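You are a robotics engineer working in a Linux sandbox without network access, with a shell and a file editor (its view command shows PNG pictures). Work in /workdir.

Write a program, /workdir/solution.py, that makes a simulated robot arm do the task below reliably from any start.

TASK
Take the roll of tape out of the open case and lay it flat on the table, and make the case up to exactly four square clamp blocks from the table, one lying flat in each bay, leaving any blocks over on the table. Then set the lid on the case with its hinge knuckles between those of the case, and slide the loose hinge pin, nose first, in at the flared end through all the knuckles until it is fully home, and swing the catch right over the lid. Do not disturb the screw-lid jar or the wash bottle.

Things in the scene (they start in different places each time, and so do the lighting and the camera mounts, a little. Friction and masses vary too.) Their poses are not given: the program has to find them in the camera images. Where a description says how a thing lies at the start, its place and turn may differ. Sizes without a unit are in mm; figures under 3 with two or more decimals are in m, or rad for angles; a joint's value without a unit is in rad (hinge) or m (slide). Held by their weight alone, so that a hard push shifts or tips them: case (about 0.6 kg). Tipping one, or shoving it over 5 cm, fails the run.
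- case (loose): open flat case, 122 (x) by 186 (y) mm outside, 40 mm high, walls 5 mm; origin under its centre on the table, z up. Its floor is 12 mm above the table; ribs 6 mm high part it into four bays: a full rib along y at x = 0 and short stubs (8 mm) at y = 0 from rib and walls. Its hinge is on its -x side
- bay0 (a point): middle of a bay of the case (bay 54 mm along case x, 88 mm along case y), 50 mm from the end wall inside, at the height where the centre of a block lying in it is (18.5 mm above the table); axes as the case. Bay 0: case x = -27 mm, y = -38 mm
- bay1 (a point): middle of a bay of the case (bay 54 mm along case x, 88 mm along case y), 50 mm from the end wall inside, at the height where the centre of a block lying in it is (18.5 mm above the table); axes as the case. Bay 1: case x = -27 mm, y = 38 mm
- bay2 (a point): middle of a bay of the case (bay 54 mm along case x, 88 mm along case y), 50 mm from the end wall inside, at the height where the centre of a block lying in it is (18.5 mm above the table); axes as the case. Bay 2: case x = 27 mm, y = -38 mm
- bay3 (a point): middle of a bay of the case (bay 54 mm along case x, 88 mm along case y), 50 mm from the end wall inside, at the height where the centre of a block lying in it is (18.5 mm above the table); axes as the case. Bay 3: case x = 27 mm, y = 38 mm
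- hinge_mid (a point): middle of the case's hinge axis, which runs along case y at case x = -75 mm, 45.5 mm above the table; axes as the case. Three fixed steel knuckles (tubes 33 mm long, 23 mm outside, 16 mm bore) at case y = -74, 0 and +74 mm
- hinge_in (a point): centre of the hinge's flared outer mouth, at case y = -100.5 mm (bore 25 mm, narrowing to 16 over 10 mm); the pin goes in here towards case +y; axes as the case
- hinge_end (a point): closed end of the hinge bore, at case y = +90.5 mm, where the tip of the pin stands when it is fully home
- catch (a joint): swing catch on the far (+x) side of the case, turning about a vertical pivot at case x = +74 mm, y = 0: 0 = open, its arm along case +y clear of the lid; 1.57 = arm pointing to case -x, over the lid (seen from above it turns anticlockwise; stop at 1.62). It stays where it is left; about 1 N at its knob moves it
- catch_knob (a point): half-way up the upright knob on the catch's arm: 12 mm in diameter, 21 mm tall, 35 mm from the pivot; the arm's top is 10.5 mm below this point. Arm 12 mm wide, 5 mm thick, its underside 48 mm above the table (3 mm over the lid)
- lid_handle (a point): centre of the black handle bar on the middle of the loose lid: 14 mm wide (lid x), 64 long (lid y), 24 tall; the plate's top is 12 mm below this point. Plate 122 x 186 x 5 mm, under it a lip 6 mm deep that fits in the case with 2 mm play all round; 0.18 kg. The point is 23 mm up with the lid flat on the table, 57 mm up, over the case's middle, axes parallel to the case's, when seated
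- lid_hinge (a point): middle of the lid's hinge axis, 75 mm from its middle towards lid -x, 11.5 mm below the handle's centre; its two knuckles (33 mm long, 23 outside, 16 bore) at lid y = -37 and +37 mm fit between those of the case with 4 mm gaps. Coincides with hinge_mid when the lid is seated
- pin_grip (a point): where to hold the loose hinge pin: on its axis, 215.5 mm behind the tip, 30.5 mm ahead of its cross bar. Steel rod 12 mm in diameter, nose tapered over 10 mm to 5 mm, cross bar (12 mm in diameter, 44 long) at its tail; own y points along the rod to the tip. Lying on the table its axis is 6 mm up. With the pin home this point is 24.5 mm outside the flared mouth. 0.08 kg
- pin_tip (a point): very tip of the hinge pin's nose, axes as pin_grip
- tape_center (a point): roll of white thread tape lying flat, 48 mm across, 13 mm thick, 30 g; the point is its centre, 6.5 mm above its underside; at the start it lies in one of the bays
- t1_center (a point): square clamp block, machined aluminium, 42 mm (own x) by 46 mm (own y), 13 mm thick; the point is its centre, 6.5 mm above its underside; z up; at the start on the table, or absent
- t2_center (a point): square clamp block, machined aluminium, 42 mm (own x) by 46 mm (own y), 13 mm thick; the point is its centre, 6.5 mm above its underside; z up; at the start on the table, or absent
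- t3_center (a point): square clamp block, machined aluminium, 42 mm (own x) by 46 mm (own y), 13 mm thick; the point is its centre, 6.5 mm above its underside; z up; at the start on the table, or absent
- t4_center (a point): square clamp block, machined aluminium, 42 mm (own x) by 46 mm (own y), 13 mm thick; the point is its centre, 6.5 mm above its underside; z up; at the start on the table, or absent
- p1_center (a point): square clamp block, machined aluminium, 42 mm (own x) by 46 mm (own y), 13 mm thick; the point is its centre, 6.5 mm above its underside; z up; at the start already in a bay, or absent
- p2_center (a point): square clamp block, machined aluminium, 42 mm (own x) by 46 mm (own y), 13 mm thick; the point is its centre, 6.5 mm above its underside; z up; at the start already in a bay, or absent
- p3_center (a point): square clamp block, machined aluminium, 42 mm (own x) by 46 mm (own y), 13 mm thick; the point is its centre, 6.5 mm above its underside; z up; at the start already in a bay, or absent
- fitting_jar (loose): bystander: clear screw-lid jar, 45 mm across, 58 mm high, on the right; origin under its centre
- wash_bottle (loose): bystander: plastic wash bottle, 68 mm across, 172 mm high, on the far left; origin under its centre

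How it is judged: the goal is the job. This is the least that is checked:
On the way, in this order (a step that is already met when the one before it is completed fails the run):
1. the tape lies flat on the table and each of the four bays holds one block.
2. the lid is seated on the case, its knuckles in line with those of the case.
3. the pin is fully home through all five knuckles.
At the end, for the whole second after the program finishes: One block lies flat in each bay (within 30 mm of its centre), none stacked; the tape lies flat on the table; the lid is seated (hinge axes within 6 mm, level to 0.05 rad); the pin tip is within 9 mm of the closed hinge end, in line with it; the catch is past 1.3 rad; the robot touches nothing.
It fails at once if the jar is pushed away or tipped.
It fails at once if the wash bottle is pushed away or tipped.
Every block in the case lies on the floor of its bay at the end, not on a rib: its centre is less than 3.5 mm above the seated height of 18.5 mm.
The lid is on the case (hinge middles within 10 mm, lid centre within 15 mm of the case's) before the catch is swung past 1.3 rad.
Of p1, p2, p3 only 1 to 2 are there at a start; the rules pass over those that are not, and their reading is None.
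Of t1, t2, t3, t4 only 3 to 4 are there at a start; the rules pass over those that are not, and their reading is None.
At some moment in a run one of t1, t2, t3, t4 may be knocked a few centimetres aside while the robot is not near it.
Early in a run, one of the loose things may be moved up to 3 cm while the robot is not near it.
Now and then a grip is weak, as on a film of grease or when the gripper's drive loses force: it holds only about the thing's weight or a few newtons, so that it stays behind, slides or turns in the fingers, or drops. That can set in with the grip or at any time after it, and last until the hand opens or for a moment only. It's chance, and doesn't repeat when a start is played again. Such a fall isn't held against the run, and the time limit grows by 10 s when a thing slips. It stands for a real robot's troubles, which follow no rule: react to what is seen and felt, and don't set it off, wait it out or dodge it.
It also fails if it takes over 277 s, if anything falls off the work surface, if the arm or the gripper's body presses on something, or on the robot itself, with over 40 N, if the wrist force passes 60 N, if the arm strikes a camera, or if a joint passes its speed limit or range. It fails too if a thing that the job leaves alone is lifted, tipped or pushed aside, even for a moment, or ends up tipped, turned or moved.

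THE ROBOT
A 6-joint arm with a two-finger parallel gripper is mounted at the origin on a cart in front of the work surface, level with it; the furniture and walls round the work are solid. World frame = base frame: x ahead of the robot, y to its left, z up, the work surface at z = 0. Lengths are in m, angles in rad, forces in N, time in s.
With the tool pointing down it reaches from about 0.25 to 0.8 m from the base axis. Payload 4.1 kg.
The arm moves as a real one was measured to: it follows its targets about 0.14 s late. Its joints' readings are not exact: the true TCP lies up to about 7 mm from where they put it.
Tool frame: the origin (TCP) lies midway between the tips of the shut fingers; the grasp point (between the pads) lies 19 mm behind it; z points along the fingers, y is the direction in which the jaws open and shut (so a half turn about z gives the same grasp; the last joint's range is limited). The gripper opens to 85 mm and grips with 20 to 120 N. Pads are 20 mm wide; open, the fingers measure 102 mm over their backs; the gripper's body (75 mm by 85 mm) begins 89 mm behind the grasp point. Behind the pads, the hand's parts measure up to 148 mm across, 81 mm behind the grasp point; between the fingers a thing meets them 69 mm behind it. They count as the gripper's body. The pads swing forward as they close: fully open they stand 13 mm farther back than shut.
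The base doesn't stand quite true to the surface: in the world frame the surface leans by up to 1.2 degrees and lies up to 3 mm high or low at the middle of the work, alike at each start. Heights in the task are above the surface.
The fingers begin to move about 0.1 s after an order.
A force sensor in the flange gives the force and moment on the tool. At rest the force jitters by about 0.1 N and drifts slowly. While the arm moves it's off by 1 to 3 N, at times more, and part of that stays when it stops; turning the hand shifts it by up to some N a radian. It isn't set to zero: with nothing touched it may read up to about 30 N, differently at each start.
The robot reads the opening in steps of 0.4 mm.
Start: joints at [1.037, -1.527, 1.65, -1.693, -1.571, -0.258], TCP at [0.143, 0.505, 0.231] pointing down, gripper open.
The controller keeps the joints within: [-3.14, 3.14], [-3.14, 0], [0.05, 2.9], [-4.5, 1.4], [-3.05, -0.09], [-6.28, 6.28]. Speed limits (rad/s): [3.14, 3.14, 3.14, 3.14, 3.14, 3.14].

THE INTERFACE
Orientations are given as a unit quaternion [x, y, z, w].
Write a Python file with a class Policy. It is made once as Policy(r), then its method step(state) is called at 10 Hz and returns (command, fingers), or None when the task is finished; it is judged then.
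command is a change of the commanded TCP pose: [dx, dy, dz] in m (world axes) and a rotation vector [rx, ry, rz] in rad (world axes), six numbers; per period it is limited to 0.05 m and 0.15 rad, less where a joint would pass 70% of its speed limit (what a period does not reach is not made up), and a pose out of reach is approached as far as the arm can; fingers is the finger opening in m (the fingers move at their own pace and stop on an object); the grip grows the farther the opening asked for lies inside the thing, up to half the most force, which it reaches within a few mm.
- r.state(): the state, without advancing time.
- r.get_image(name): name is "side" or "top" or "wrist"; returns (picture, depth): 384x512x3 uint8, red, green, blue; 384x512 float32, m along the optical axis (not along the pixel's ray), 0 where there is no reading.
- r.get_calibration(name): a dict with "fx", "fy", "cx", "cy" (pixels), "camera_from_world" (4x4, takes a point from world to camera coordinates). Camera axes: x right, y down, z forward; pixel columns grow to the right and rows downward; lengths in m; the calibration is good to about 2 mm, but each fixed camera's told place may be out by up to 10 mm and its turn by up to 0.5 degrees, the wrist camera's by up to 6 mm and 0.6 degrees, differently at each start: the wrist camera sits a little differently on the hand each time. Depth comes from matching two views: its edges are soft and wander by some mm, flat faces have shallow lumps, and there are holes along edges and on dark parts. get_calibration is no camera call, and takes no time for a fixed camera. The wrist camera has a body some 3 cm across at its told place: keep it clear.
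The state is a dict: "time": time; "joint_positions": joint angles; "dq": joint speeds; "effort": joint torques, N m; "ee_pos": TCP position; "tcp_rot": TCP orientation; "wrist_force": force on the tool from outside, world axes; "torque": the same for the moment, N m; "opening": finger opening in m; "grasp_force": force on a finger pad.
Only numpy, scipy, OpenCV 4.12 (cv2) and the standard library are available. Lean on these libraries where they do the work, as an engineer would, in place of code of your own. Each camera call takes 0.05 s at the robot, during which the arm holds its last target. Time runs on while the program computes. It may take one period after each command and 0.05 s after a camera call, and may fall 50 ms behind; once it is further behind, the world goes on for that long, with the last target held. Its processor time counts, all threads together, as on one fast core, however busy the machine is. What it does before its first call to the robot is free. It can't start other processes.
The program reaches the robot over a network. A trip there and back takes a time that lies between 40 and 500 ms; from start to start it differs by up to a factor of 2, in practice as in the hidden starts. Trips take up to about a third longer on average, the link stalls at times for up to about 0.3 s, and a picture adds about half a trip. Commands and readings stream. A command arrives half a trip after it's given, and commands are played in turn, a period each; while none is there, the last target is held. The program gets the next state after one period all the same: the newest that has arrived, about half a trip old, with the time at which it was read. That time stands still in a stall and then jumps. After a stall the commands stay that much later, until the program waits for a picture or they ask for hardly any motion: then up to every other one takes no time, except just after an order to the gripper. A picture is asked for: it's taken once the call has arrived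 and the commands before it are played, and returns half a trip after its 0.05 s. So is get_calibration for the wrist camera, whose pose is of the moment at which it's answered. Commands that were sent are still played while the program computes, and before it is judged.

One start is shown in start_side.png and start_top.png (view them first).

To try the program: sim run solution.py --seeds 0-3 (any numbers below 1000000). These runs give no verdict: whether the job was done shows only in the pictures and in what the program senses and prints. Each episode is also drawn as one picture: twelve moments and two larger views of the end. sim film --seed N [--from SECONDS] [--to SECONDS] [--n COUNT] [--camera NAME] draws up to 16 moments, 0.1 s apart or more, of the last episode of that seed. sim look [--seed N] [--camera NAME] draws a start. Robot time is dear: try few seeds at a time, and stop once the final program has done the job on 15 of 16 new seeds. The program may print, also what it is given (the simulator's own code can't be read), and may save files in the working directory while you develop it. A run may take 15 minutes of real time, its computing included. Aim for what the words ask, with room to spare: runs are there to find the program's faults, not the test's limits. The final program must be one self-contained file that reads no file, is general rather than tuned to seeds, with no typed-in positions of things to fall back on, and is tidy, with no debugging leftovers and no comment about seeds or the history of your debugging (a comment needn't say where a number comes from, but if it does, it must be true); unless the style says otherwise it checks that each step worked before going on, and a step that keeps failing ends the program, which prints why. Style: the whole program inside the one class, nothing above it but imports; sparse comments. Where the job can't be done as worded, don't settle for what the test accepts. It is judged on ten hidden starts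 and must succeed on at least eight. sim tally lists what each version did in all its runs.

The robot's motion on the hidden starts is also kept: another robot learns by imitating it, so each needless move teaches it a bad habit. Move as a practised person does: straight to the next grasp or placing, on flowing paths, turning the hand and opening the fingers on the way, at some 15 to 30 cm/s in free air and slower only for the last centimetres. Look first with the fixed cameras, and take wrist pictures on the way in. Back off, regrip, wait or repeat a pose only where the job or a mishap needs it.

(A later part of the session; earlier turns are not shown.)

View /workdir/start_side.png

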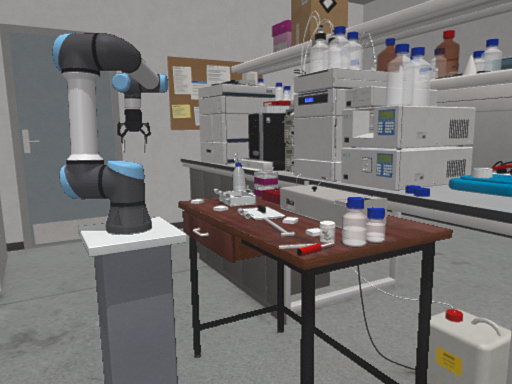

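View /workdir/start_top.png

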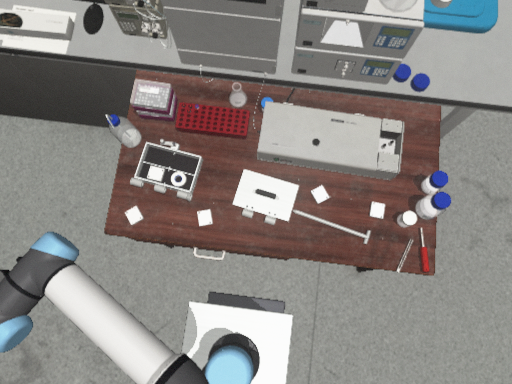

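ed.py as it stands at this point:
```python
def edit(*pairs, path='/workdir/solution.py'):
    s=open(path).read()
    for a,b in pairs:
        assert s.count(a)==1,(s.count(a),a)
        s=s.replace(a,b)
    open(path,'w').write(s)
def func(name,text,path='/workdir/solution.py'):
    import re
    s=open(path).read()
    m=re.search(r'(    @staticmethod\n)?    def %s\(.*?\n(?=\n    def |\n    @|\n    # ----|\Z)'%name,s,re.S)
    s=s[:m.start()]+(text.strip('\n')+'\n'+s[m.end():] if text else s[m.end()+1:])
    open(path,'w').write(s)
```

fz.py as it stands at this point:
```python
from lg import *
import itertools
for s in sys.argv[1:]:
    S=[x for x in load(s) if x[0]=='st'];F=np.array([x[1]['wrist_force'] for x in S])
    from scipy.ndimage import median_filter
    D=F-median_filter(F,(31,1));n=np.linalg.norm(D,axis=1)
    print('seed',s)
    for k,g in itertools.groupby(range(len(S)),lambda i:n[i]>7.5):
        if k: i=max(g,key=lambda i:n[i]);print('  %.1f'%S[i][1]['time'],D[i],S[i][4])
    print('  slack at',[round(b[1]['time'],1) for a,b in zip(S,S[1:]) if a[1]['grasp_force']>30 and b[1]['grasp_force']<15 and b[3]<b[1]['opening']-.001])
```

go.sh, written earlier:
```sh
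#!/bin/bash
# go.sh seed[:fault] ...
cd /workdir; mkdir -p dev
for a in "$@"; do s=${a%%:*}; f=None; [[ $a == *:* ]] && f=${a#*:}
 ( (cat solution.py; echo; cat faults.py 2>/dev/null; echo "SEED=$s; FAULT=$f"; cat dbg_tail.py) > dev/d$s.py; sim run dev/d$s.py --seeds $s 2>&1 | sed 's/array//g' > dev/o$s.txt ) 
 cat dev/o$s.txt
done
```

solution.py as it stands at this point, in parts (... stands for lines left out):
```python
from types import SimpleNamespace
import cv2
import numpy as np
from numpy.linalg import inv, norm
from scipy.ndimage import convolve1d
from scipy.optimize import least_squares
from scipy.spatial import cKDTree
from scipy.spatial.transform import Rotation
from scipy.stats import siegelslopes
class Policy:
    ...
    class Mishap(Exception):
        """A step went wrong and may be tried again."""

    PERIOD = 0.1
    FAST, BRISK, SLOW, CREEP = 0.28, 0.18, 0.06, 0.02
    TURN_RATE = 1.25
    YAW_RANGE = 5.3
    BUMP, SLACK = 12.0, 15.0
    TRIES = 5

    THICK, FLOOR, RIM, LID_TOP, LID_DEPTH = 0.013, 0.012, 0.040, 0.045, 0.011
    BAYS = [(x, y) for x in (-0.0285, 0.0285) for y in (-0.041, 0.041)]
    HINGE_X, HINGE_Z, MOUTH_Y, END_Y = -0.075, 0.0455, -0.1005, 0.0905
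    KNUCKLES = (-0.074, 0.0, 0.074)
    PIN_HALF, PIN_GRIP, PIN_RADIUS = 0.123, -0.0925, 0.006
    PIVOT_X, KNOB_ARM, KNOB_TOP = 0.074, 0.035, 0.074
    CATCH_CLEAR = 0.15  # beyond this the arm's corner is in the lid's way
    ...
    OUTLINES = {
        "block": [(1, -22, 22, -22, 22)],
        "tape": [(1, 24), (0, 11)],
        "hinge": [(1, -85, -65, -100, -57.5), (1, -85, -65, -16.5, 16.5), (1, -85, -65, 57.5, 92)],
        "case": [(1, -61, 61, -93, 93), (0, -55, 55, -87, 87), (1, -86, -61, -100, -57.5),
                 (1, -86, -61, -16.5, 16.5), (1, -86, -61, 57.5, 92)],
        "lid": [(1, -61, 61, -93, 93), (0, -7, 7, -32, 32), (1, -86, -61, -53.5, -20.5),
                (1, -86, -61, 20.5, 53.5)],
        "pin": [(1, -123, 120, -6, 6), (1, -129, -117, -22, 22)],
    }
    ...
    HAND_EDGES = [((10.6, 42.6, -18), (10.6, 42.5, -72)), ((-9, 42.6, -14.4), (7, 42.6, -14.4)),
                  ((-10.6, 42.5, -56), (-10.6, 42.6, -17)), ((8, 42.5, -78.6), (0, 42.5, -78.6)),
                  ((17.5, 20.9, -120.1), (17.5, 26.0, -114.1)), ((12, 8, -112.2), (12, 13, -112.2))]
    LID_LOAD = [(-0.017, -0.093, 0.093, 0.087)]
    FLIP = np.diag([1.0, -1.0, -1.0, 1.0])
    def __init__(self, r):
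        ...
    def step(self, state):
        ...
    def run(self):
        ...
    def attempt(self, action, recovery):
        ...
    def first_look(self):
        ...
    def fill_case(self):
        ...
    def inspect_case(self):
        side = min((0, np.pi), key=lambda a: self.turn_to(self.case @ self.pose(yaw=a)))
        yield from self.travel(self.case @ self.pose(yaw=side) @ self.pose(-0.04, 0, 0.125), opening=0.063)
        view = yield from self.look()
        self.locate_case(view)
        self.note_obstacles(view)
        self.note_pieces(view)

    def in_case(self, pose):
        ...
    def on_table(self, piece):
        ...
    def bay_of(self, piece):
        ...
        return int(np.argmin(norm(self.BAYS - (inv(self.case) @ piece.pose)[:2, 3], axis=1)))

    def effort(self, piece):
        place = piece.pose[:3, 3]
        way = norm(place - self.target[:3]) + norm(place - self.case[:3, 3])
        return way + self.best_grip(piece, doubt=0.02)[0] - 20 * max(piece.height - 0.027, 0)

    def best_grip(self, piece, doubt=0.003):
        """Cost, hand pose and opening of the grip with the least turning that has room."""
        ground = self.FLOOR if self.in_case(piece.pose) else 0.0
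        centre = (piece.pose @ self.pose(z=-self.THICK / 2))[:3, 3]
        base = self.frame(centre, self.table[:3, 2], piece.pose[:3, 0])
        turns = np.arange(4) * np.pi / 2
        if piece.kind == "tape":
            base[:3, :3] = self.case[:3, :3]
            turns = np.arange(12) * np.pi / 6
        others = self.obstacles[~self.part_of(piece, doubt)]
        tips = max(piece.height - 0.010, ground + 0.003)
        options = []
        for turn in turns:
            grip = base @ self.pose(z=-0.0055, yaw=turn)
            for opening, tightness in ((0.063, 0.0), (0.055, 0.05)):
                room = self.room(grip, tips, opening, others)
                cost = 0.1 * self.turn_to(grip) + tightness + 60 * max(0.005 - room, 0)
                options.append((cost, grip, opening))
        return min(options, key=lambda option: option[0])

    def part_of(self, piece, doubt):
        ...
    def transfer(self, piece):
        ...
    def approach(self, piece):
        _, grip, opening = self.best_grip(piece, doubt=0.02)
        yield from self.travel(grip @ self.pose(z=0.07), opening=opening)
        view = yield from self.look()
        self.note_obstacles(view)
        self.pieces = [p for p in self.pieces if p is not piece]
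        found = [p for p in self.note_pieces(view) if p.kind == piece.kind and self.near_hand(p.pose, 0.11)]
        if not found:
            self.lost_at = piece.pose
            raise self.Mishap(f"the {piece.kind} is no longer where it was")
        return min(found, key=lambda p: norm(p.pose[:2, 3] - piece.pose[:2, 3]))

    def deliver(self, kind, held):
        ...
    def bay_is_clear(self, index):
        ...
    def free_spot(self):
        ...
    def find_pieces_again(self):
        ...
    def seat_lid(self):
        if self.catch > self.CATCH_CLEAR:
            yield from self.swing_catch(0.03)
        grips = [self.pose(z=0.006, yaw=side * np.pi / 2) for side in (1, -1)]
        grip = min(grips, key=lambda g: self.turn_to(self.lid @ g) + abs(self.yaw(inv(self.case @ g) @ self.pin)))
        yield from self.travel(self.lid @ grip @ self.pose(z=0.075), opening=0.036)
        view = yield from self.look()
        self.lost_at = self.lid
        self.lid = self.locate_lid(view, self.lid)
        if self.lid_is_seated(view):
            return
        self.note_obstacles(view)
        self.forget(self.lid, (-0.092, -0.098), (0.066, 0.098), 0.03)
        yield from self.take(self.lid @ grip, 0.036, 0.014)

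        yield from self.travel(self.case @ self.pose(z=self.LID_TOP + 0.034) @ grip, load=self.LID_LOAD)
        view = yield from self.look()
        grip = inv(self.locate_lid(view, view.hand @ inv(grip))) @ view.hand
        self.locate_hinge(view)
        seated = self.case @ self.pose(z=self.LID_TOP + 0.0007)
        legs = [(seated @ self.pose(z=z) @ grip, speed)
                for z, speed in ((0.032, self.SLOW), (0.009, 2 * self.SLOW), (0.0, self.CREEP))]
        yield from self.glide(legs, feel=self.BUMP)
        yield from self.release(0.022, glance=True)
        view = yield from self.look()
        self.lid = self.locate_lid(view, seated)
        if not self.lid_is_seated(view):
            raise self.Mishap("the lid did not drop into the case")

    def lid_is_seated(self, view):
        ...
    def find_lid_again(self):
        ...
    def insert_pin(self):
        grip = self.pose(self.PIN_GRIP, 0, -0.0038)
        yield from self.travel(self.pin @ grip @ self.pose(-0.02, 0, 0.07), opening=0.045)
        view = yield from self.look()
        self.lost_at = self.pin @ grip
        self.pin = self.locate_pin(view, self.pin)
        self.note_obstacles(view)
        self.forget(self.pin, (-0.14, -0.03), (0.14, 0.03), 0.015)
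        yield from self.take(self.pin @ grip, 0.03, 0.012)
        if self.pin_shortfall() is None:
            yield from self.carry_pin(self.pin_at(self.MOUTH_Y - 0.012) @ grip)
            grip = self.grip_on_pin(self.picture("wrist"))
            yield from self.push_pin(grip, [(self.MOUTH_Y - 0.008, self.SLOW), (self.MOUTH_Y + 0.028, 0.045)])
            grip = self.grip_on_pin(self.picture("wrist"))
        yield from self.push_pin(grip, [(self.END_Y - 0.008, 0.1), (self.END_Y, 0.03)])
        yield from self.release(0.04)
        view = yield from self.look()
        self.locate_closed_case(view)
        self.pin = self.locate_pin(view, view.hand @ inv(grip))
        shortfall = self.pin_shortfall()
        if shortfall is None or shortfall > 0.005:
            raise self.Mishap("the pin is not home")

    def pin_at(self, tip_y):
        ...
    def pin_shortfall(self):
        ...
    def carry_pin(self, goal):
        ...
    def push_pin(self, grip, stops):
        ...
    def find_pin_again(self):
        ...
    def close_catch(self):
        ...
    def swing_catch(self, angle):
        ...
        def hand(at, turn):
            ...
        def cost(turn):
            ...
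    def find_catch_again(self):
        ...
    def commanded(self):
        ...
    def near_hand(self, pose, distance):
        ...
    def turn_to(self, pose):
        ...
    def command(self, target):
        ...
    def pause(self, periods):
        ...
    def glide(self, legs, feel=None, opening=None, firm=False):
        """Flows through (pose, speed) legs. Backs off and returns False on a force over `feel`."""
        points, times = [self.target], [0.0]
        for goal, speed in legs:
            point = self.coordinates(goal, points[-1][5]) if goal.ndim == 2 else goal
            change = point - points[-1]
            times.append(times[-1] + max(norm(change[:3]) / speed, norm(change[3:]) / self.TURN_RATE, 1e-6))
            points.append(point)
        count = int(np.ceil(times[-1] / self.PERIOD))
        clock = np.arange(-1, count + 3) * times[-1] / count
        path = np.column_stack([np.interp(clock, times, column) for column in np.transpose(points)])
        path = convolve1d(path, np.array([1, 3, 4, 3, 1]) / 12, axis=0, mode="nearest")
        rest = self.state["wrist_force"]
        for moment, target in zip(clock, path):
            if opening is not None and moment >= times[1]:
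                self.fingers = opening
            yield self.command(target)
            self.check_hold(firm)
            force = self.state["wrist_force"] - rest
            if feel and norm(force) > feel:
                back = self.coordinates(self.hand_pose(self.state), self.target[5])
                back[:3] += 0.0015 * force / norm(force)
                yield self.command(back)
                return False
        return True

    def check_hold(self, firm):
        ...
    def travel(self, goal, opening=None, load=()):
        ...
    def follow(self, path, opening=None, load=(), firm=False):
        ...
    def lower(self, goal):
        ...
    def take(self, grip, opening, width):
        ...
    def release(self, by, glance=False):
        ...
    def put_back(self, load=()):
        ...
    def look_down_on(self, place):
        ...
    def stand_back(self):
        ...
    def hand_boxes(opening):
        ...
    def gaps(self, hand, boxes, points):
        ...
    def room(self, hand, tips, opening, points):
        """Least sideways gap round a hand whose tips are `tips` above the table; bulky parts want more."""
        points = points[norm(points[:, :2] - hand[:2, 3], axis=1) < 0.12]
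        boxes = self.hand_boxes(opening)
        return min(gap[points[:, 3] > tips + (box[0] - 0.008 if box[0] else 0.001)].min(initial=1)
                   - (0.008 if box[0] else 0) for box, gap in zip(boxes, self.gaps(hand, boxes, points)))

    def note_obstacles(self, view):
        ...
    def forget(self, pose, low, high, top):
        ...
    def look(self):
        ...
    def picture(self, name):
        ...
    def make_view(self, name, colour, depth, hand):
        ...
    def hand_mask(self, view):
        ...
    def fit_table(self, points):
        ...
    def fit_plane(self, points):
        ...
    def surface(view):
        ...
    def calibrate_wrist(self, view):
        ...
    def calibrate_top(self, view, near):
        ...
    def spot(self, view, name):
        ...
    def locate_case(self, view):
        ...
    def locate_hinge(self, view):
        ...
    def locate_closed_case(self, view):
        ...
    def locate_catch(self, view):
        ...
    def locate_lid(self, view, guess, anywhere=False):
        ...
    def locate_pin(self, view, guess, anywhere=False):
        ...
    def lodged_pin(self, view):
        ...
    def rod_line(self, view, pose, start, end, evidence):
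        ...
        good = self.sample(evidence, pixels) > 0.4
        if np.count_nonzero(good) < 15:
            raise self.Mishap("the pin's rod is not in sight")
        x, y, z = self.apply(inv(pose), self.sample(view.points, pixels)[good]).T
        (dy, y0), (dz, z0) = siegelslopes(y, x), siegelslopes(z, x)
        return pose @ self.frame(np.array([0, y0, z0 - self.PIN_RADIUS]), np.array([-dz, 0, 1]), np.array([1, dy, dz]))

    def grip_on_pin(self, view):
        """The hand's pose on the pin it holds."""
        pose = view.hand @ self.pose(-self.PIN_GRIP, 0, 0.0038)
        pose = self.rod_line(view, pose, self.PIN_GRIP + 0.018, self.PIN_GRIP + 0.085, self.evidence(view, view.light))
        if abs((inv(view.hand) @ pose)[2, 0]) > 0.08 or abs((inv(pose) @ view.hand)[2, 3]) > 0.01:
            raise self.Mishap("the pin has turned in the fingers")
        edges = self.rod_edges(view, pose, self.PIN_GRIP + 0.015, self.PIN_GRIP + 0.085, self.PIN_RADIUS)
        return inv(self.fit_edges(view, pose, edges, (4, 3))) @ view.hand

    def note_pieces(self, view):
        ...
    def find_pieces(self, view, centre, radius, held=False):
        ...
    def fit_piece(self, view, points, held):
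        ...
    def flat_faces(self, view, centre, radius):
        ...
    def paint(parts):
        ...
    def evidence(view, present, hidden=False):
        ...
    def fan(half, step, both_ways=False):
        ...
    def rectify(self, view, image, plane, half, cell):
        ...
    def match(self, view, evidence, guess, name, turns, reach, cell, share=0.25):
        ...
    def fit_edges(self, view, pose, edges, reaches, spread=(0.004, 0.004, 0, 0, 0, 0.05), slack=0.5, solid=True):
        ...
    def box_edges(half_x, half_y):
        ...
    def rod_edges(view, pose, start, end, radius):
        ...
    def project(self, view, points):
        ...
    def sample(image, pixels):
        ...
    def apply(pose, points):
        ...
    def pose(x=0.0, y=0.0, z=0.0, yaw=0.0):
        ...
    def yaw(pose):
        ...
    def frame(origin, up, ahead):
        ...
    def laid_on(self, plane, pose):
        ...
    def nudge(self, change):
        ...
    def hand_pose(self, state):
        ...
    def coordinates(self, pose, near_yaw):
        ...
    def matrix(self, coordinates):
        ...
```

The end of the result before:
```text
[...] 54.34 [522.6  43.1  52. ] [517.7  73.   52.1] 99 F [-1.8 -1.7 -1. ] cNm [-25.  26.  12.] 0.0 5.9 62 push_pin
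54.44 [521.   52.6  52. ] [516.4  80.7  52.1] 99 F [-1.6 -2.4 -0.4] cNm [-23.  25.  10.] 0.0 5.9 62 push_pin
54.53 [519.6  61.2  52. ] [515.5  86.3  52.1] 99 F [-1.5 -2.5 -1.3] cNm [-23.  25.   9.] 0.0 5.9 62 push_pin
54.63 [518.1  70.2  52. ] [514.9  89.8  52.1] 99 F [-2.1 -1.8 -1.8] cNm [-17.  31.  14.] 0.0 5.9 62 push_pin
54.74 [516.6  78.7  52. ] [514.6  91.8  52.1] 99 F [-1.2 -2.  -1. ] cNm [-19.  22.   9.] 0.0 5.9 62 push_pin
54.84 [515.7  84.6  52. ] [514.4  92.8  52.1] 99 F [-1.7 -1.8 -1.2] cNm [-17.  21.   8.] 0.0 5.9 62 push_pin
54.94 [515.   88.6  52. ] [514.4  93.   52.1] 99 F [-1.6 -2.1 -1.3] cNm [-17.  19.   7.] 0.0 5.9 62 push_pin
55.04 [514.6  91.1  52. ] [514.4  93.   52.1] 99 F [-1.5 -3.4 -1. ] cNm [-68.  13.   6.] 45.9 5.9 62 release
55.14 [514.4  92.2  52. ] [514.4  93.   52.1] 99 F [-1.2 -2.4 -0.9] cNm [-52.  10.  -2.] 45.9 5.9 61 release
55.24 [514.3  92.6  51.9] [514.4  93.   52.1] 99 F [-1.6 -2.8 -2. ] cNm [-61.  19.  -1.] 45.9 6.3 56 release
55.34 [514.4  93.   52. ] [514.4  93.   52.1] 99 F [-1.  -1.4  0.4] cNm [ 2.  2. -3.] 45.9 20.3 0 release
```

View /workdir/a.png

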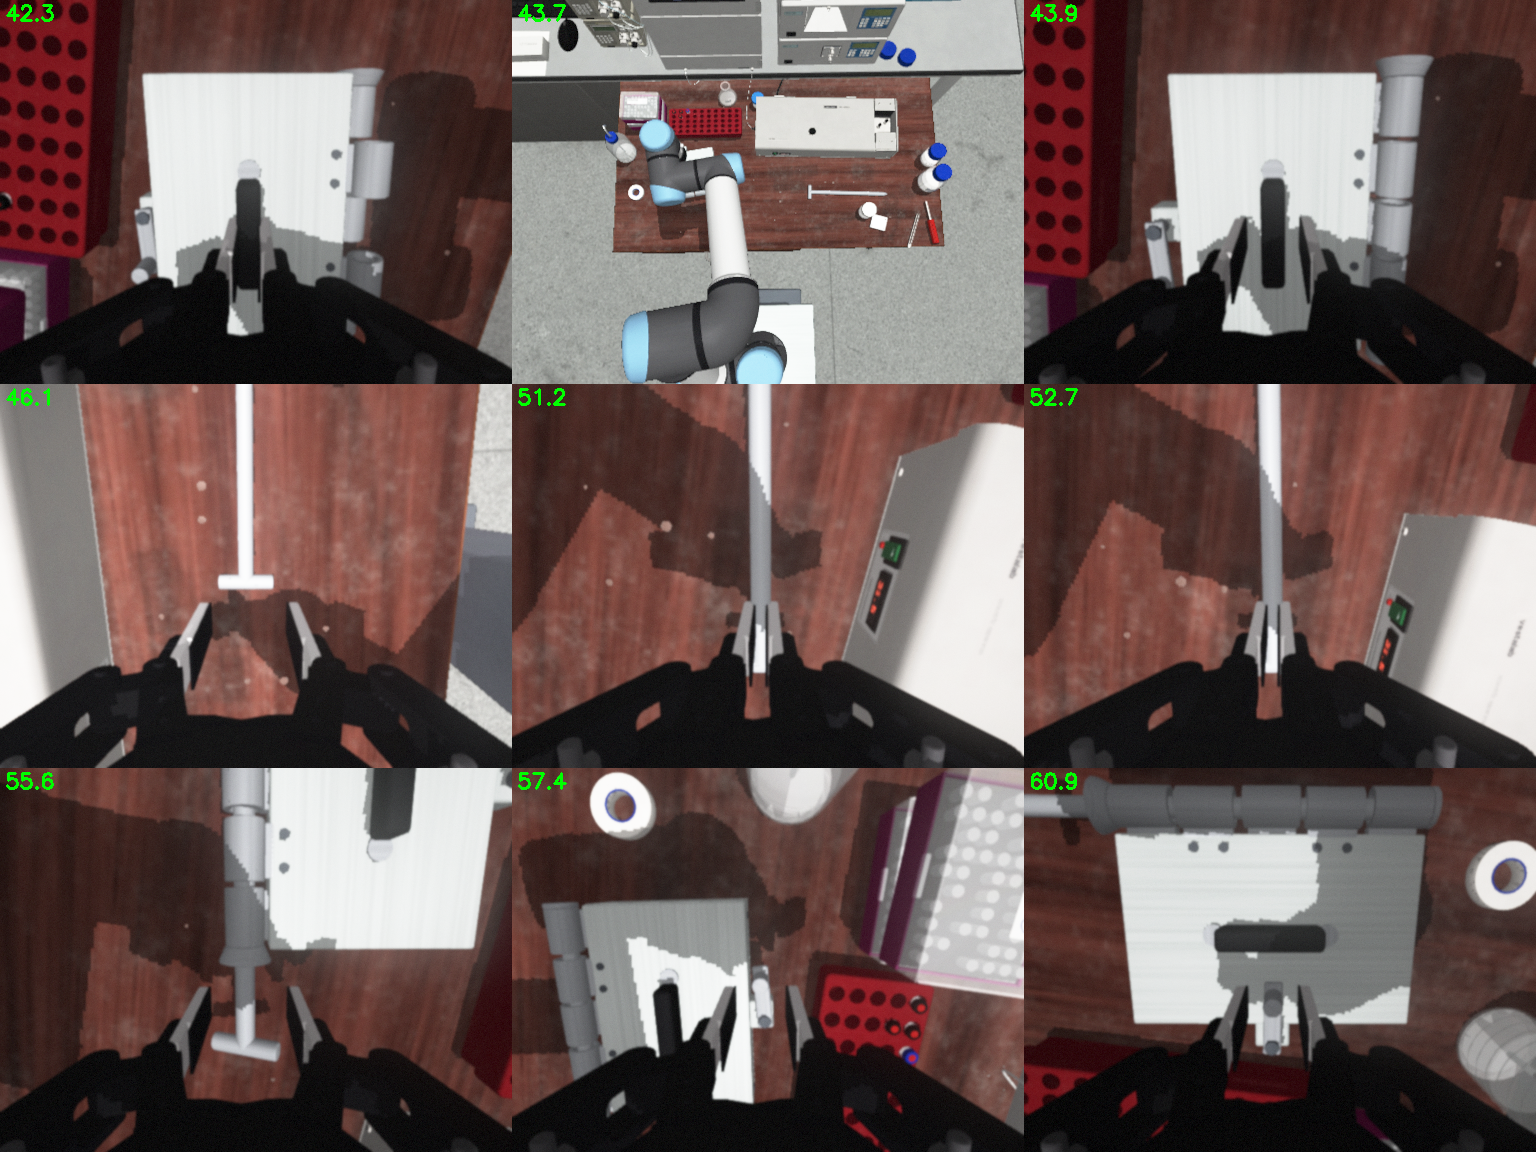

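```bash
cd /workdir; cat > e4.py <<'E'
from ed import *
edit(('''            grip = self.grip_on_pin(self.picture("wrist"))
            yield from self.push_pin(grip, [(self.MOUTH_Y - 0.008, self.SLOW), (self.MOUTH_Y + 0.028, 0.045)])
            grip = self.grip_on_pin(self.picture("wrist"))
''','''            view = yield from self.look()
            grip = self.check_pin_grip(view)
            self.case = self.laid_on(view.table, self.case)
            yield from self.push_pin(grip, [(self.MOUTH_Y - 0.008, self.SLOW), (self.MOUTH_Y + 0.028, 0.045)])
            self.check_pin_grip(self.picture("wrist"))
'''),
('''    def grip_on_pin(self, view):
        """The hand's pose on the pin it holds."""''','''    def check_pin_grip(self, view):
        """The hand's pose on the pin it holds, which must still lie straight."""'''),
('rest = self.state["wrist_force"]\n','rest = self.state["wrist_force"].copy()\n'),
('''            if feel and norm(force) > feel:''','''            if feel and norm(force) > feel + self.DRIFT * abs(target[5] - path[0, 5]):'''),
('    BUMP, SLACK = 12.0, 15.0\n','    BUMP, SLACK = 12.0, 15.0\n    DRIFT = 8.0  # N by which the force reading may shift per radian the hand turns\n'),
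('def best_grip(self, piece, doubt=0.003):','def best_grip(self, piece, planning=False):'),
('self.part_of(piece, doubt)]\n        tips','self.part_of(piece, 0.016 if planning else 0.003)]\n        wanted = 0.007 if planning else 0.002\n        tips'),
('60 * max(0.005 - room, 0)','60 * max(wanted - room, 0)'),
('self.best_grip(piece, doubt=0.02)[0]','self.best_grip(piece, planning=True)[0]'),
('self.best_grip(piece, doubt=0.02)\n','self.best_grip(piece, planning=True)\n'),
('- (0.008 if box[0] else 0) for','- min(0.08 * box[0], 0.008) for'),
('self.swing_catch(0.03)','self.swing_catch(0.05)'),
)
E
python3 e4.py; sed -i 's/grip_on_pin/check_pin_grip/g' dbg_tail.py; ./go.sh 0 2 4 5 | grep -v -E " (pieces|took|held|case) "; python3 fz.py 0 2 4 5
```

```text
seed 0: ran (55.88 s, 0.49 s of it while the program computed)
  peaks (forces smoothed over 0.04 s; joint_speed as a share of its limit): {'wrist_N': 15.55, 'joint_speed': 0.48}
  printed:
    3.0 catch now 0.18
    23.7 lid/case [ -72.2 -206.2   10.7   -0.2    0.1   92.2] hand/lid [ 14.    8.3  82.6   0.5  -0.6 -89.9] 0.93
    26.2 s, seat_lid: it slipped out of the fingers
    27.7 lid/case [ -71.7 -206.3   10.4   -0.3    0.2   92.1] hand/lid [  6.7  39.7 159.   -0.   -0.1 -99.8] 0.92
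    31.3 lid/case [ -70.2 -206.3   10.7   -0.2    0.4   92.3] hand/lid [ 0.2  1.8 80.9 -0.2  0.1 90. ] 0.95
    35.9 lid/case [-0.3 -0.5 78.9 -0.1  0.  -0.1] hand/lid [ 0.1  0.4  6.7  0.1 -0.  90.2] 0.93
    35.9 hinge d [ 1.9 -0.4  1.1  0.1  0.1 -0. ] 0.93
    37.5 lid/case [-0.3  0.  44.3 -0.   0.   0.1] hand/lid [ 0.4  0.4  8.1  0.1 -0.  90. ] 0.68
    37.5 hinge d [-0.2  0.2 -0.7 -0.   0.   0. ] 0.8
    40.4 pin/home [-412.1 -155.7  -41.6    0.4    0.4   10.2] 0.98
    44.0 hand/pin [-92.5  -0.1  -3.8   0.   -0.9   0.2]
    45.5 hand/pin [-92.5   0.1  -3.4  -0.   -0.5  -0.5]
    48.4 lid/case [-1.5 -0.1 47.4  0.2 -0.2 -0. ] hand/lid [ -73.3 -125.    -5.     0.7    0.2   90.3] 0.67
    48.4 closed [535.4 132.3   8.    0.1  -1.2  -9.5] catch 0.15
    48.4 pin/home [-1.5  0.   0.  -0.  -0.  -0. ] 0.67
    50.2 lid/case [ 2.1 -0.4 45.8  0.2 -0.   0.3] hand/lid [66.6 34.4 53.9 -0.2  0.1 98. ] 0.62
    50.2 closed [537.6 131.8   8.8   0.3  -1.3  -9.3] catch 0.17
    53.7 catch now 1.56
    Done: four blocks in, tape out, lid seated, pin home, catch closed.
seed 0 drawn, picture: /workdir/pics/film_25_0.png
1 run
seed 2: ran (57.0 s, 0.42 s of it while the program computed)
  peaks (forces smoothed over 0.04 s; joint_speed as a share of its limit): {'wrist_N': 16.8, 'joint_speed': 0.51}
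  printed:
    2.8 catch now 0.20
    25.5 catch now 0.02
    27.4 lid/case [ -10.1 -216.3    9.2   -0.2    0.1  -56.2] hand/lid [-11.4   4.   81.7  -0.2   0.7  89.7] 0.95
    29.5 s, seat_lid: it slipped out of the fingers
    30.9 lid/case [ -10.2 -216.9    8.8   -0.3    0.1  -56.2] hand/lid [ -0.6 -39.9 159.    0.1  -0.   90. ] 0.54
    32.1 lid/case [ -10.3 -216.7    9.5   -0.2    0.1  -56.3] hand/lid [ 0.1 -0.7 81.7 -0.1 -0.  90. ] 0.95
    36.0 lid/case [-0.1 -0.3 79.4  0.   0.  -0.1] hand/lid [-0.1 -0.1  6.8 -0.   0.  90. ] 0.94
    36.0 hinge d [ 1.2 -1.6 -0.4  0.   0.   0. ] 0.94
    37.5 lid/case [-0.5 -0.2 44.6 -0.   0.1  0. ] hand/lid [ 0.4  0.1  7.9 -0.  -0.  90. ] 0.7
    37.5 hinge d [-0.3  0.5 -0.6  0.   0.   0.1] 0.79
    41.1 pin/home [-580.1   17.7  -40.3    0.6    0.6   -3.5] 0.98
    45.1 hand/pin [-92.5  -0.   -4.    0.   -0.6   0. ]
    46.6 hand/pin [-92.5  -0.1  -3.8  -0.   -0.6  -0.3]
    49.5 lid/case [-1.4 -0.5 47.9  0.3 -0.2 -0. ] hand/lid [ -73.5 -124.5   -5.5    0.3    0.2   90.1] 0.66
    49.5 closed [562.3 279.2  10.    0.3  -1.4  -7.8] catch 0.02
    49.5 pin/home [-0.5 -0.  -0.   0.   0.  -0. ] 0.66
    51.4 lid/case [ 0.7 -0.6 45.1  0.1  0.  -0. ] hand/lid [72.3 35.4 54.8 -0.1 -0.  68.5] 0.7
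    51.4 closed [563.2 279.1  10.    0.4  -1.5  -7.7] catch 0.02
    54.8 catch now 1.57
    Done: four blocks in, tape out, lid seated, pin home, catch closed.
seed 2 drawn, picture: /workdir/pics/film_26_2.png
1 run
seed 4: ran (55.19 s, 0.31 s of it while the program computed)
  peaks (forces smoothed over 0.04 s; joint_speed as a share of its limit): {'wrist_N': 15.84, 'joint_speed': 0.39}
  printed:
    2.8 catch now 0.05
    15.5 s, fill_case: the tape is not in sight
    28.7 lid/case [ -46.4 -261.8    9.8   -0.3    0.  -162.1] hand/lid [  6.2 -11.4  82.9  -0.6  -0.6  88.4] 0.94
    34.4 lid/case [-0.3 -0.2 75.1 -0.2  0.   0.1] hand/lid [ 0.1  0.1 10.6  0.1  0.  89.9] 0.92
    34.4 hinge d [ 1.1 -0.9 -0.3 -0.   0.   0.1] 0.95
    36.0 lid/case [-0.2 -0.2 44.4 -0.  -0.  -0.1] hand/lid [ 0.3  0.3 11.8  0.1  0.  90. ] 0.69
    36.0 hinge d [-0.3 -0.  -0.6 -0.  -0.  -0.1] 0.81
    39.3 pin/home [-514.4  -27.6  -41.4    0.6    0.6   -5.6] 0.96
    43.2 hand/pin [-92.5  -0.   -3.6   0.   -0.6   0. ]
    44.7 hand/pin [-92.5   0.   -3.1  -0.   -0.3  -0.5]
    47.6 lid/case [-1.4  0.3 48.   0.3 -0.1  0.1] hand/lid [ -73.8 -125.2   -5.3    0.3    0.1   89.9] 0.63
    47.6 closed [512.7 342.8  10.4   0.3  -1.4  -7.9] catch 0.04
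    47.6 pin/home [-0.5  0.   0.  -0.   0.  -0. ] 0.63
    49.5 lid/case [ 0.9 -1.4 45.1  0.2 -0.1 -0. ] hand/lid [71.1 35.9 54.6 -0.2  0.1 47.7] 0.86
    49.5 closed [513.3 341.5  10.6   0.4  -1.4  -8. ] catch 0.01
    53.0 catch now 1.55
    Done: four blocks in, tape out, lid seated, pin home, catch closed.
seed 4 drawn, picture: /workdir/pics/film_27_4.png
1 run
seed 5: ran (63.63 s, 0.11 s of it while the program computed)
  peaks (forces smoothed over 0.04 s; joint_speed as a share of its limit): {'wrist_N': 17.5, 'joint_speed': 0.39}
  printed:
    2.7 catch now 0.17
    20.2 s, fill_case: the block is not where it was put
    34.4 catch now 0.03
    37.8 lid/case [  42.5 -307.7    9.9   -0.2    0.   -18. ] hand/lid [-11.7   6.6  82.4   0.2   0.7 -91.3] 0.95
    42.5 lid/case [-0.1  0.3 79.8  0.   0.1 -0.1] hand/lid [ -0.   -0.4   6.6  -0.   -0.  -89.9] 0.94
    42.5 hinge d [ 2.   2.4  1.1  0.1 -0.1  0.2] 0.95
    44.2 lid/case [-0.2 -0.1 44.3  0.   0.  -0. ] hand/lid [  0.2  -0.3   8.   -0.1  -0.  -89.9] 0.71
    44.2 hinge d [-0.4  0.1 -0.7 -0.   0.   0. ] 0.83
    46.8 pin/home [-554.4  -39.3  -39.3    0.4    0.5 -160.2] 0.97
    51.6 hand/pin [-92.5   0.1  -3.1  -0.   -0.2  -0.2]
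    53.1 hand/pin [-92.5   0.   -3.8  -0.   -1.   -0.7]
    56.2 lid/case [-0.3 -1.3 48.4  0.3 -0.2 -0.5] hand/lid [ -73.9 -124.4   -5.1   -0.1    0.2   90.3] 0.67
    56.2 closed [521.4 317.5   9.8   0.2  -1.3  -3.9] catch 0.03
    56.2 pin/home [ 0.5  0.   0.   0.  -0.   0. ] 0.67
    58.0 lid/case [ 0.5 -1.  45.7  0.3  0.1 -0.1] hand/lid [71.8 35.9 54.1 -0.3 -0.1 47. ] 0.84
    58.0 closed [521.5 316.9  10.5   0.4  -1.4  -4. ] catch 0.05
    61.5 catch now 1.54
    Done: four blocks in, tape out, lid seated, pin home, catch closed.
seed 5 drawn, picture: /workdir/pics/film_28_5.png
1 run
seed 0
  25.3 [-3.4  1.3 13.9] /seat_lid/take
  33.1 [-1.6 -0.2  7.6] /seat_lid/follow
  slack at [25.6]
seed 2
  slack at [29.1]
seed 4
  12.1 [ 0.3 -0.9 10.5] /transfer/take
  21.7 [-6.4  4.1 26.5] /transfer/take
  30.1 [-3.3 -0.2 14.4] /seat_lid/take
  40.7 [-0.6  1.7  9.1] /insert_pin/take
  slack at [5.0]
seed 5
  11.1 [-1.3 -0.9  8.5] /transfer/take
  17.1 [-1.5 -0.8  8.8] /transfer/take
  48.4 [-1.3  0.6  7.6] /insert_pin/follow
  slack at []
```

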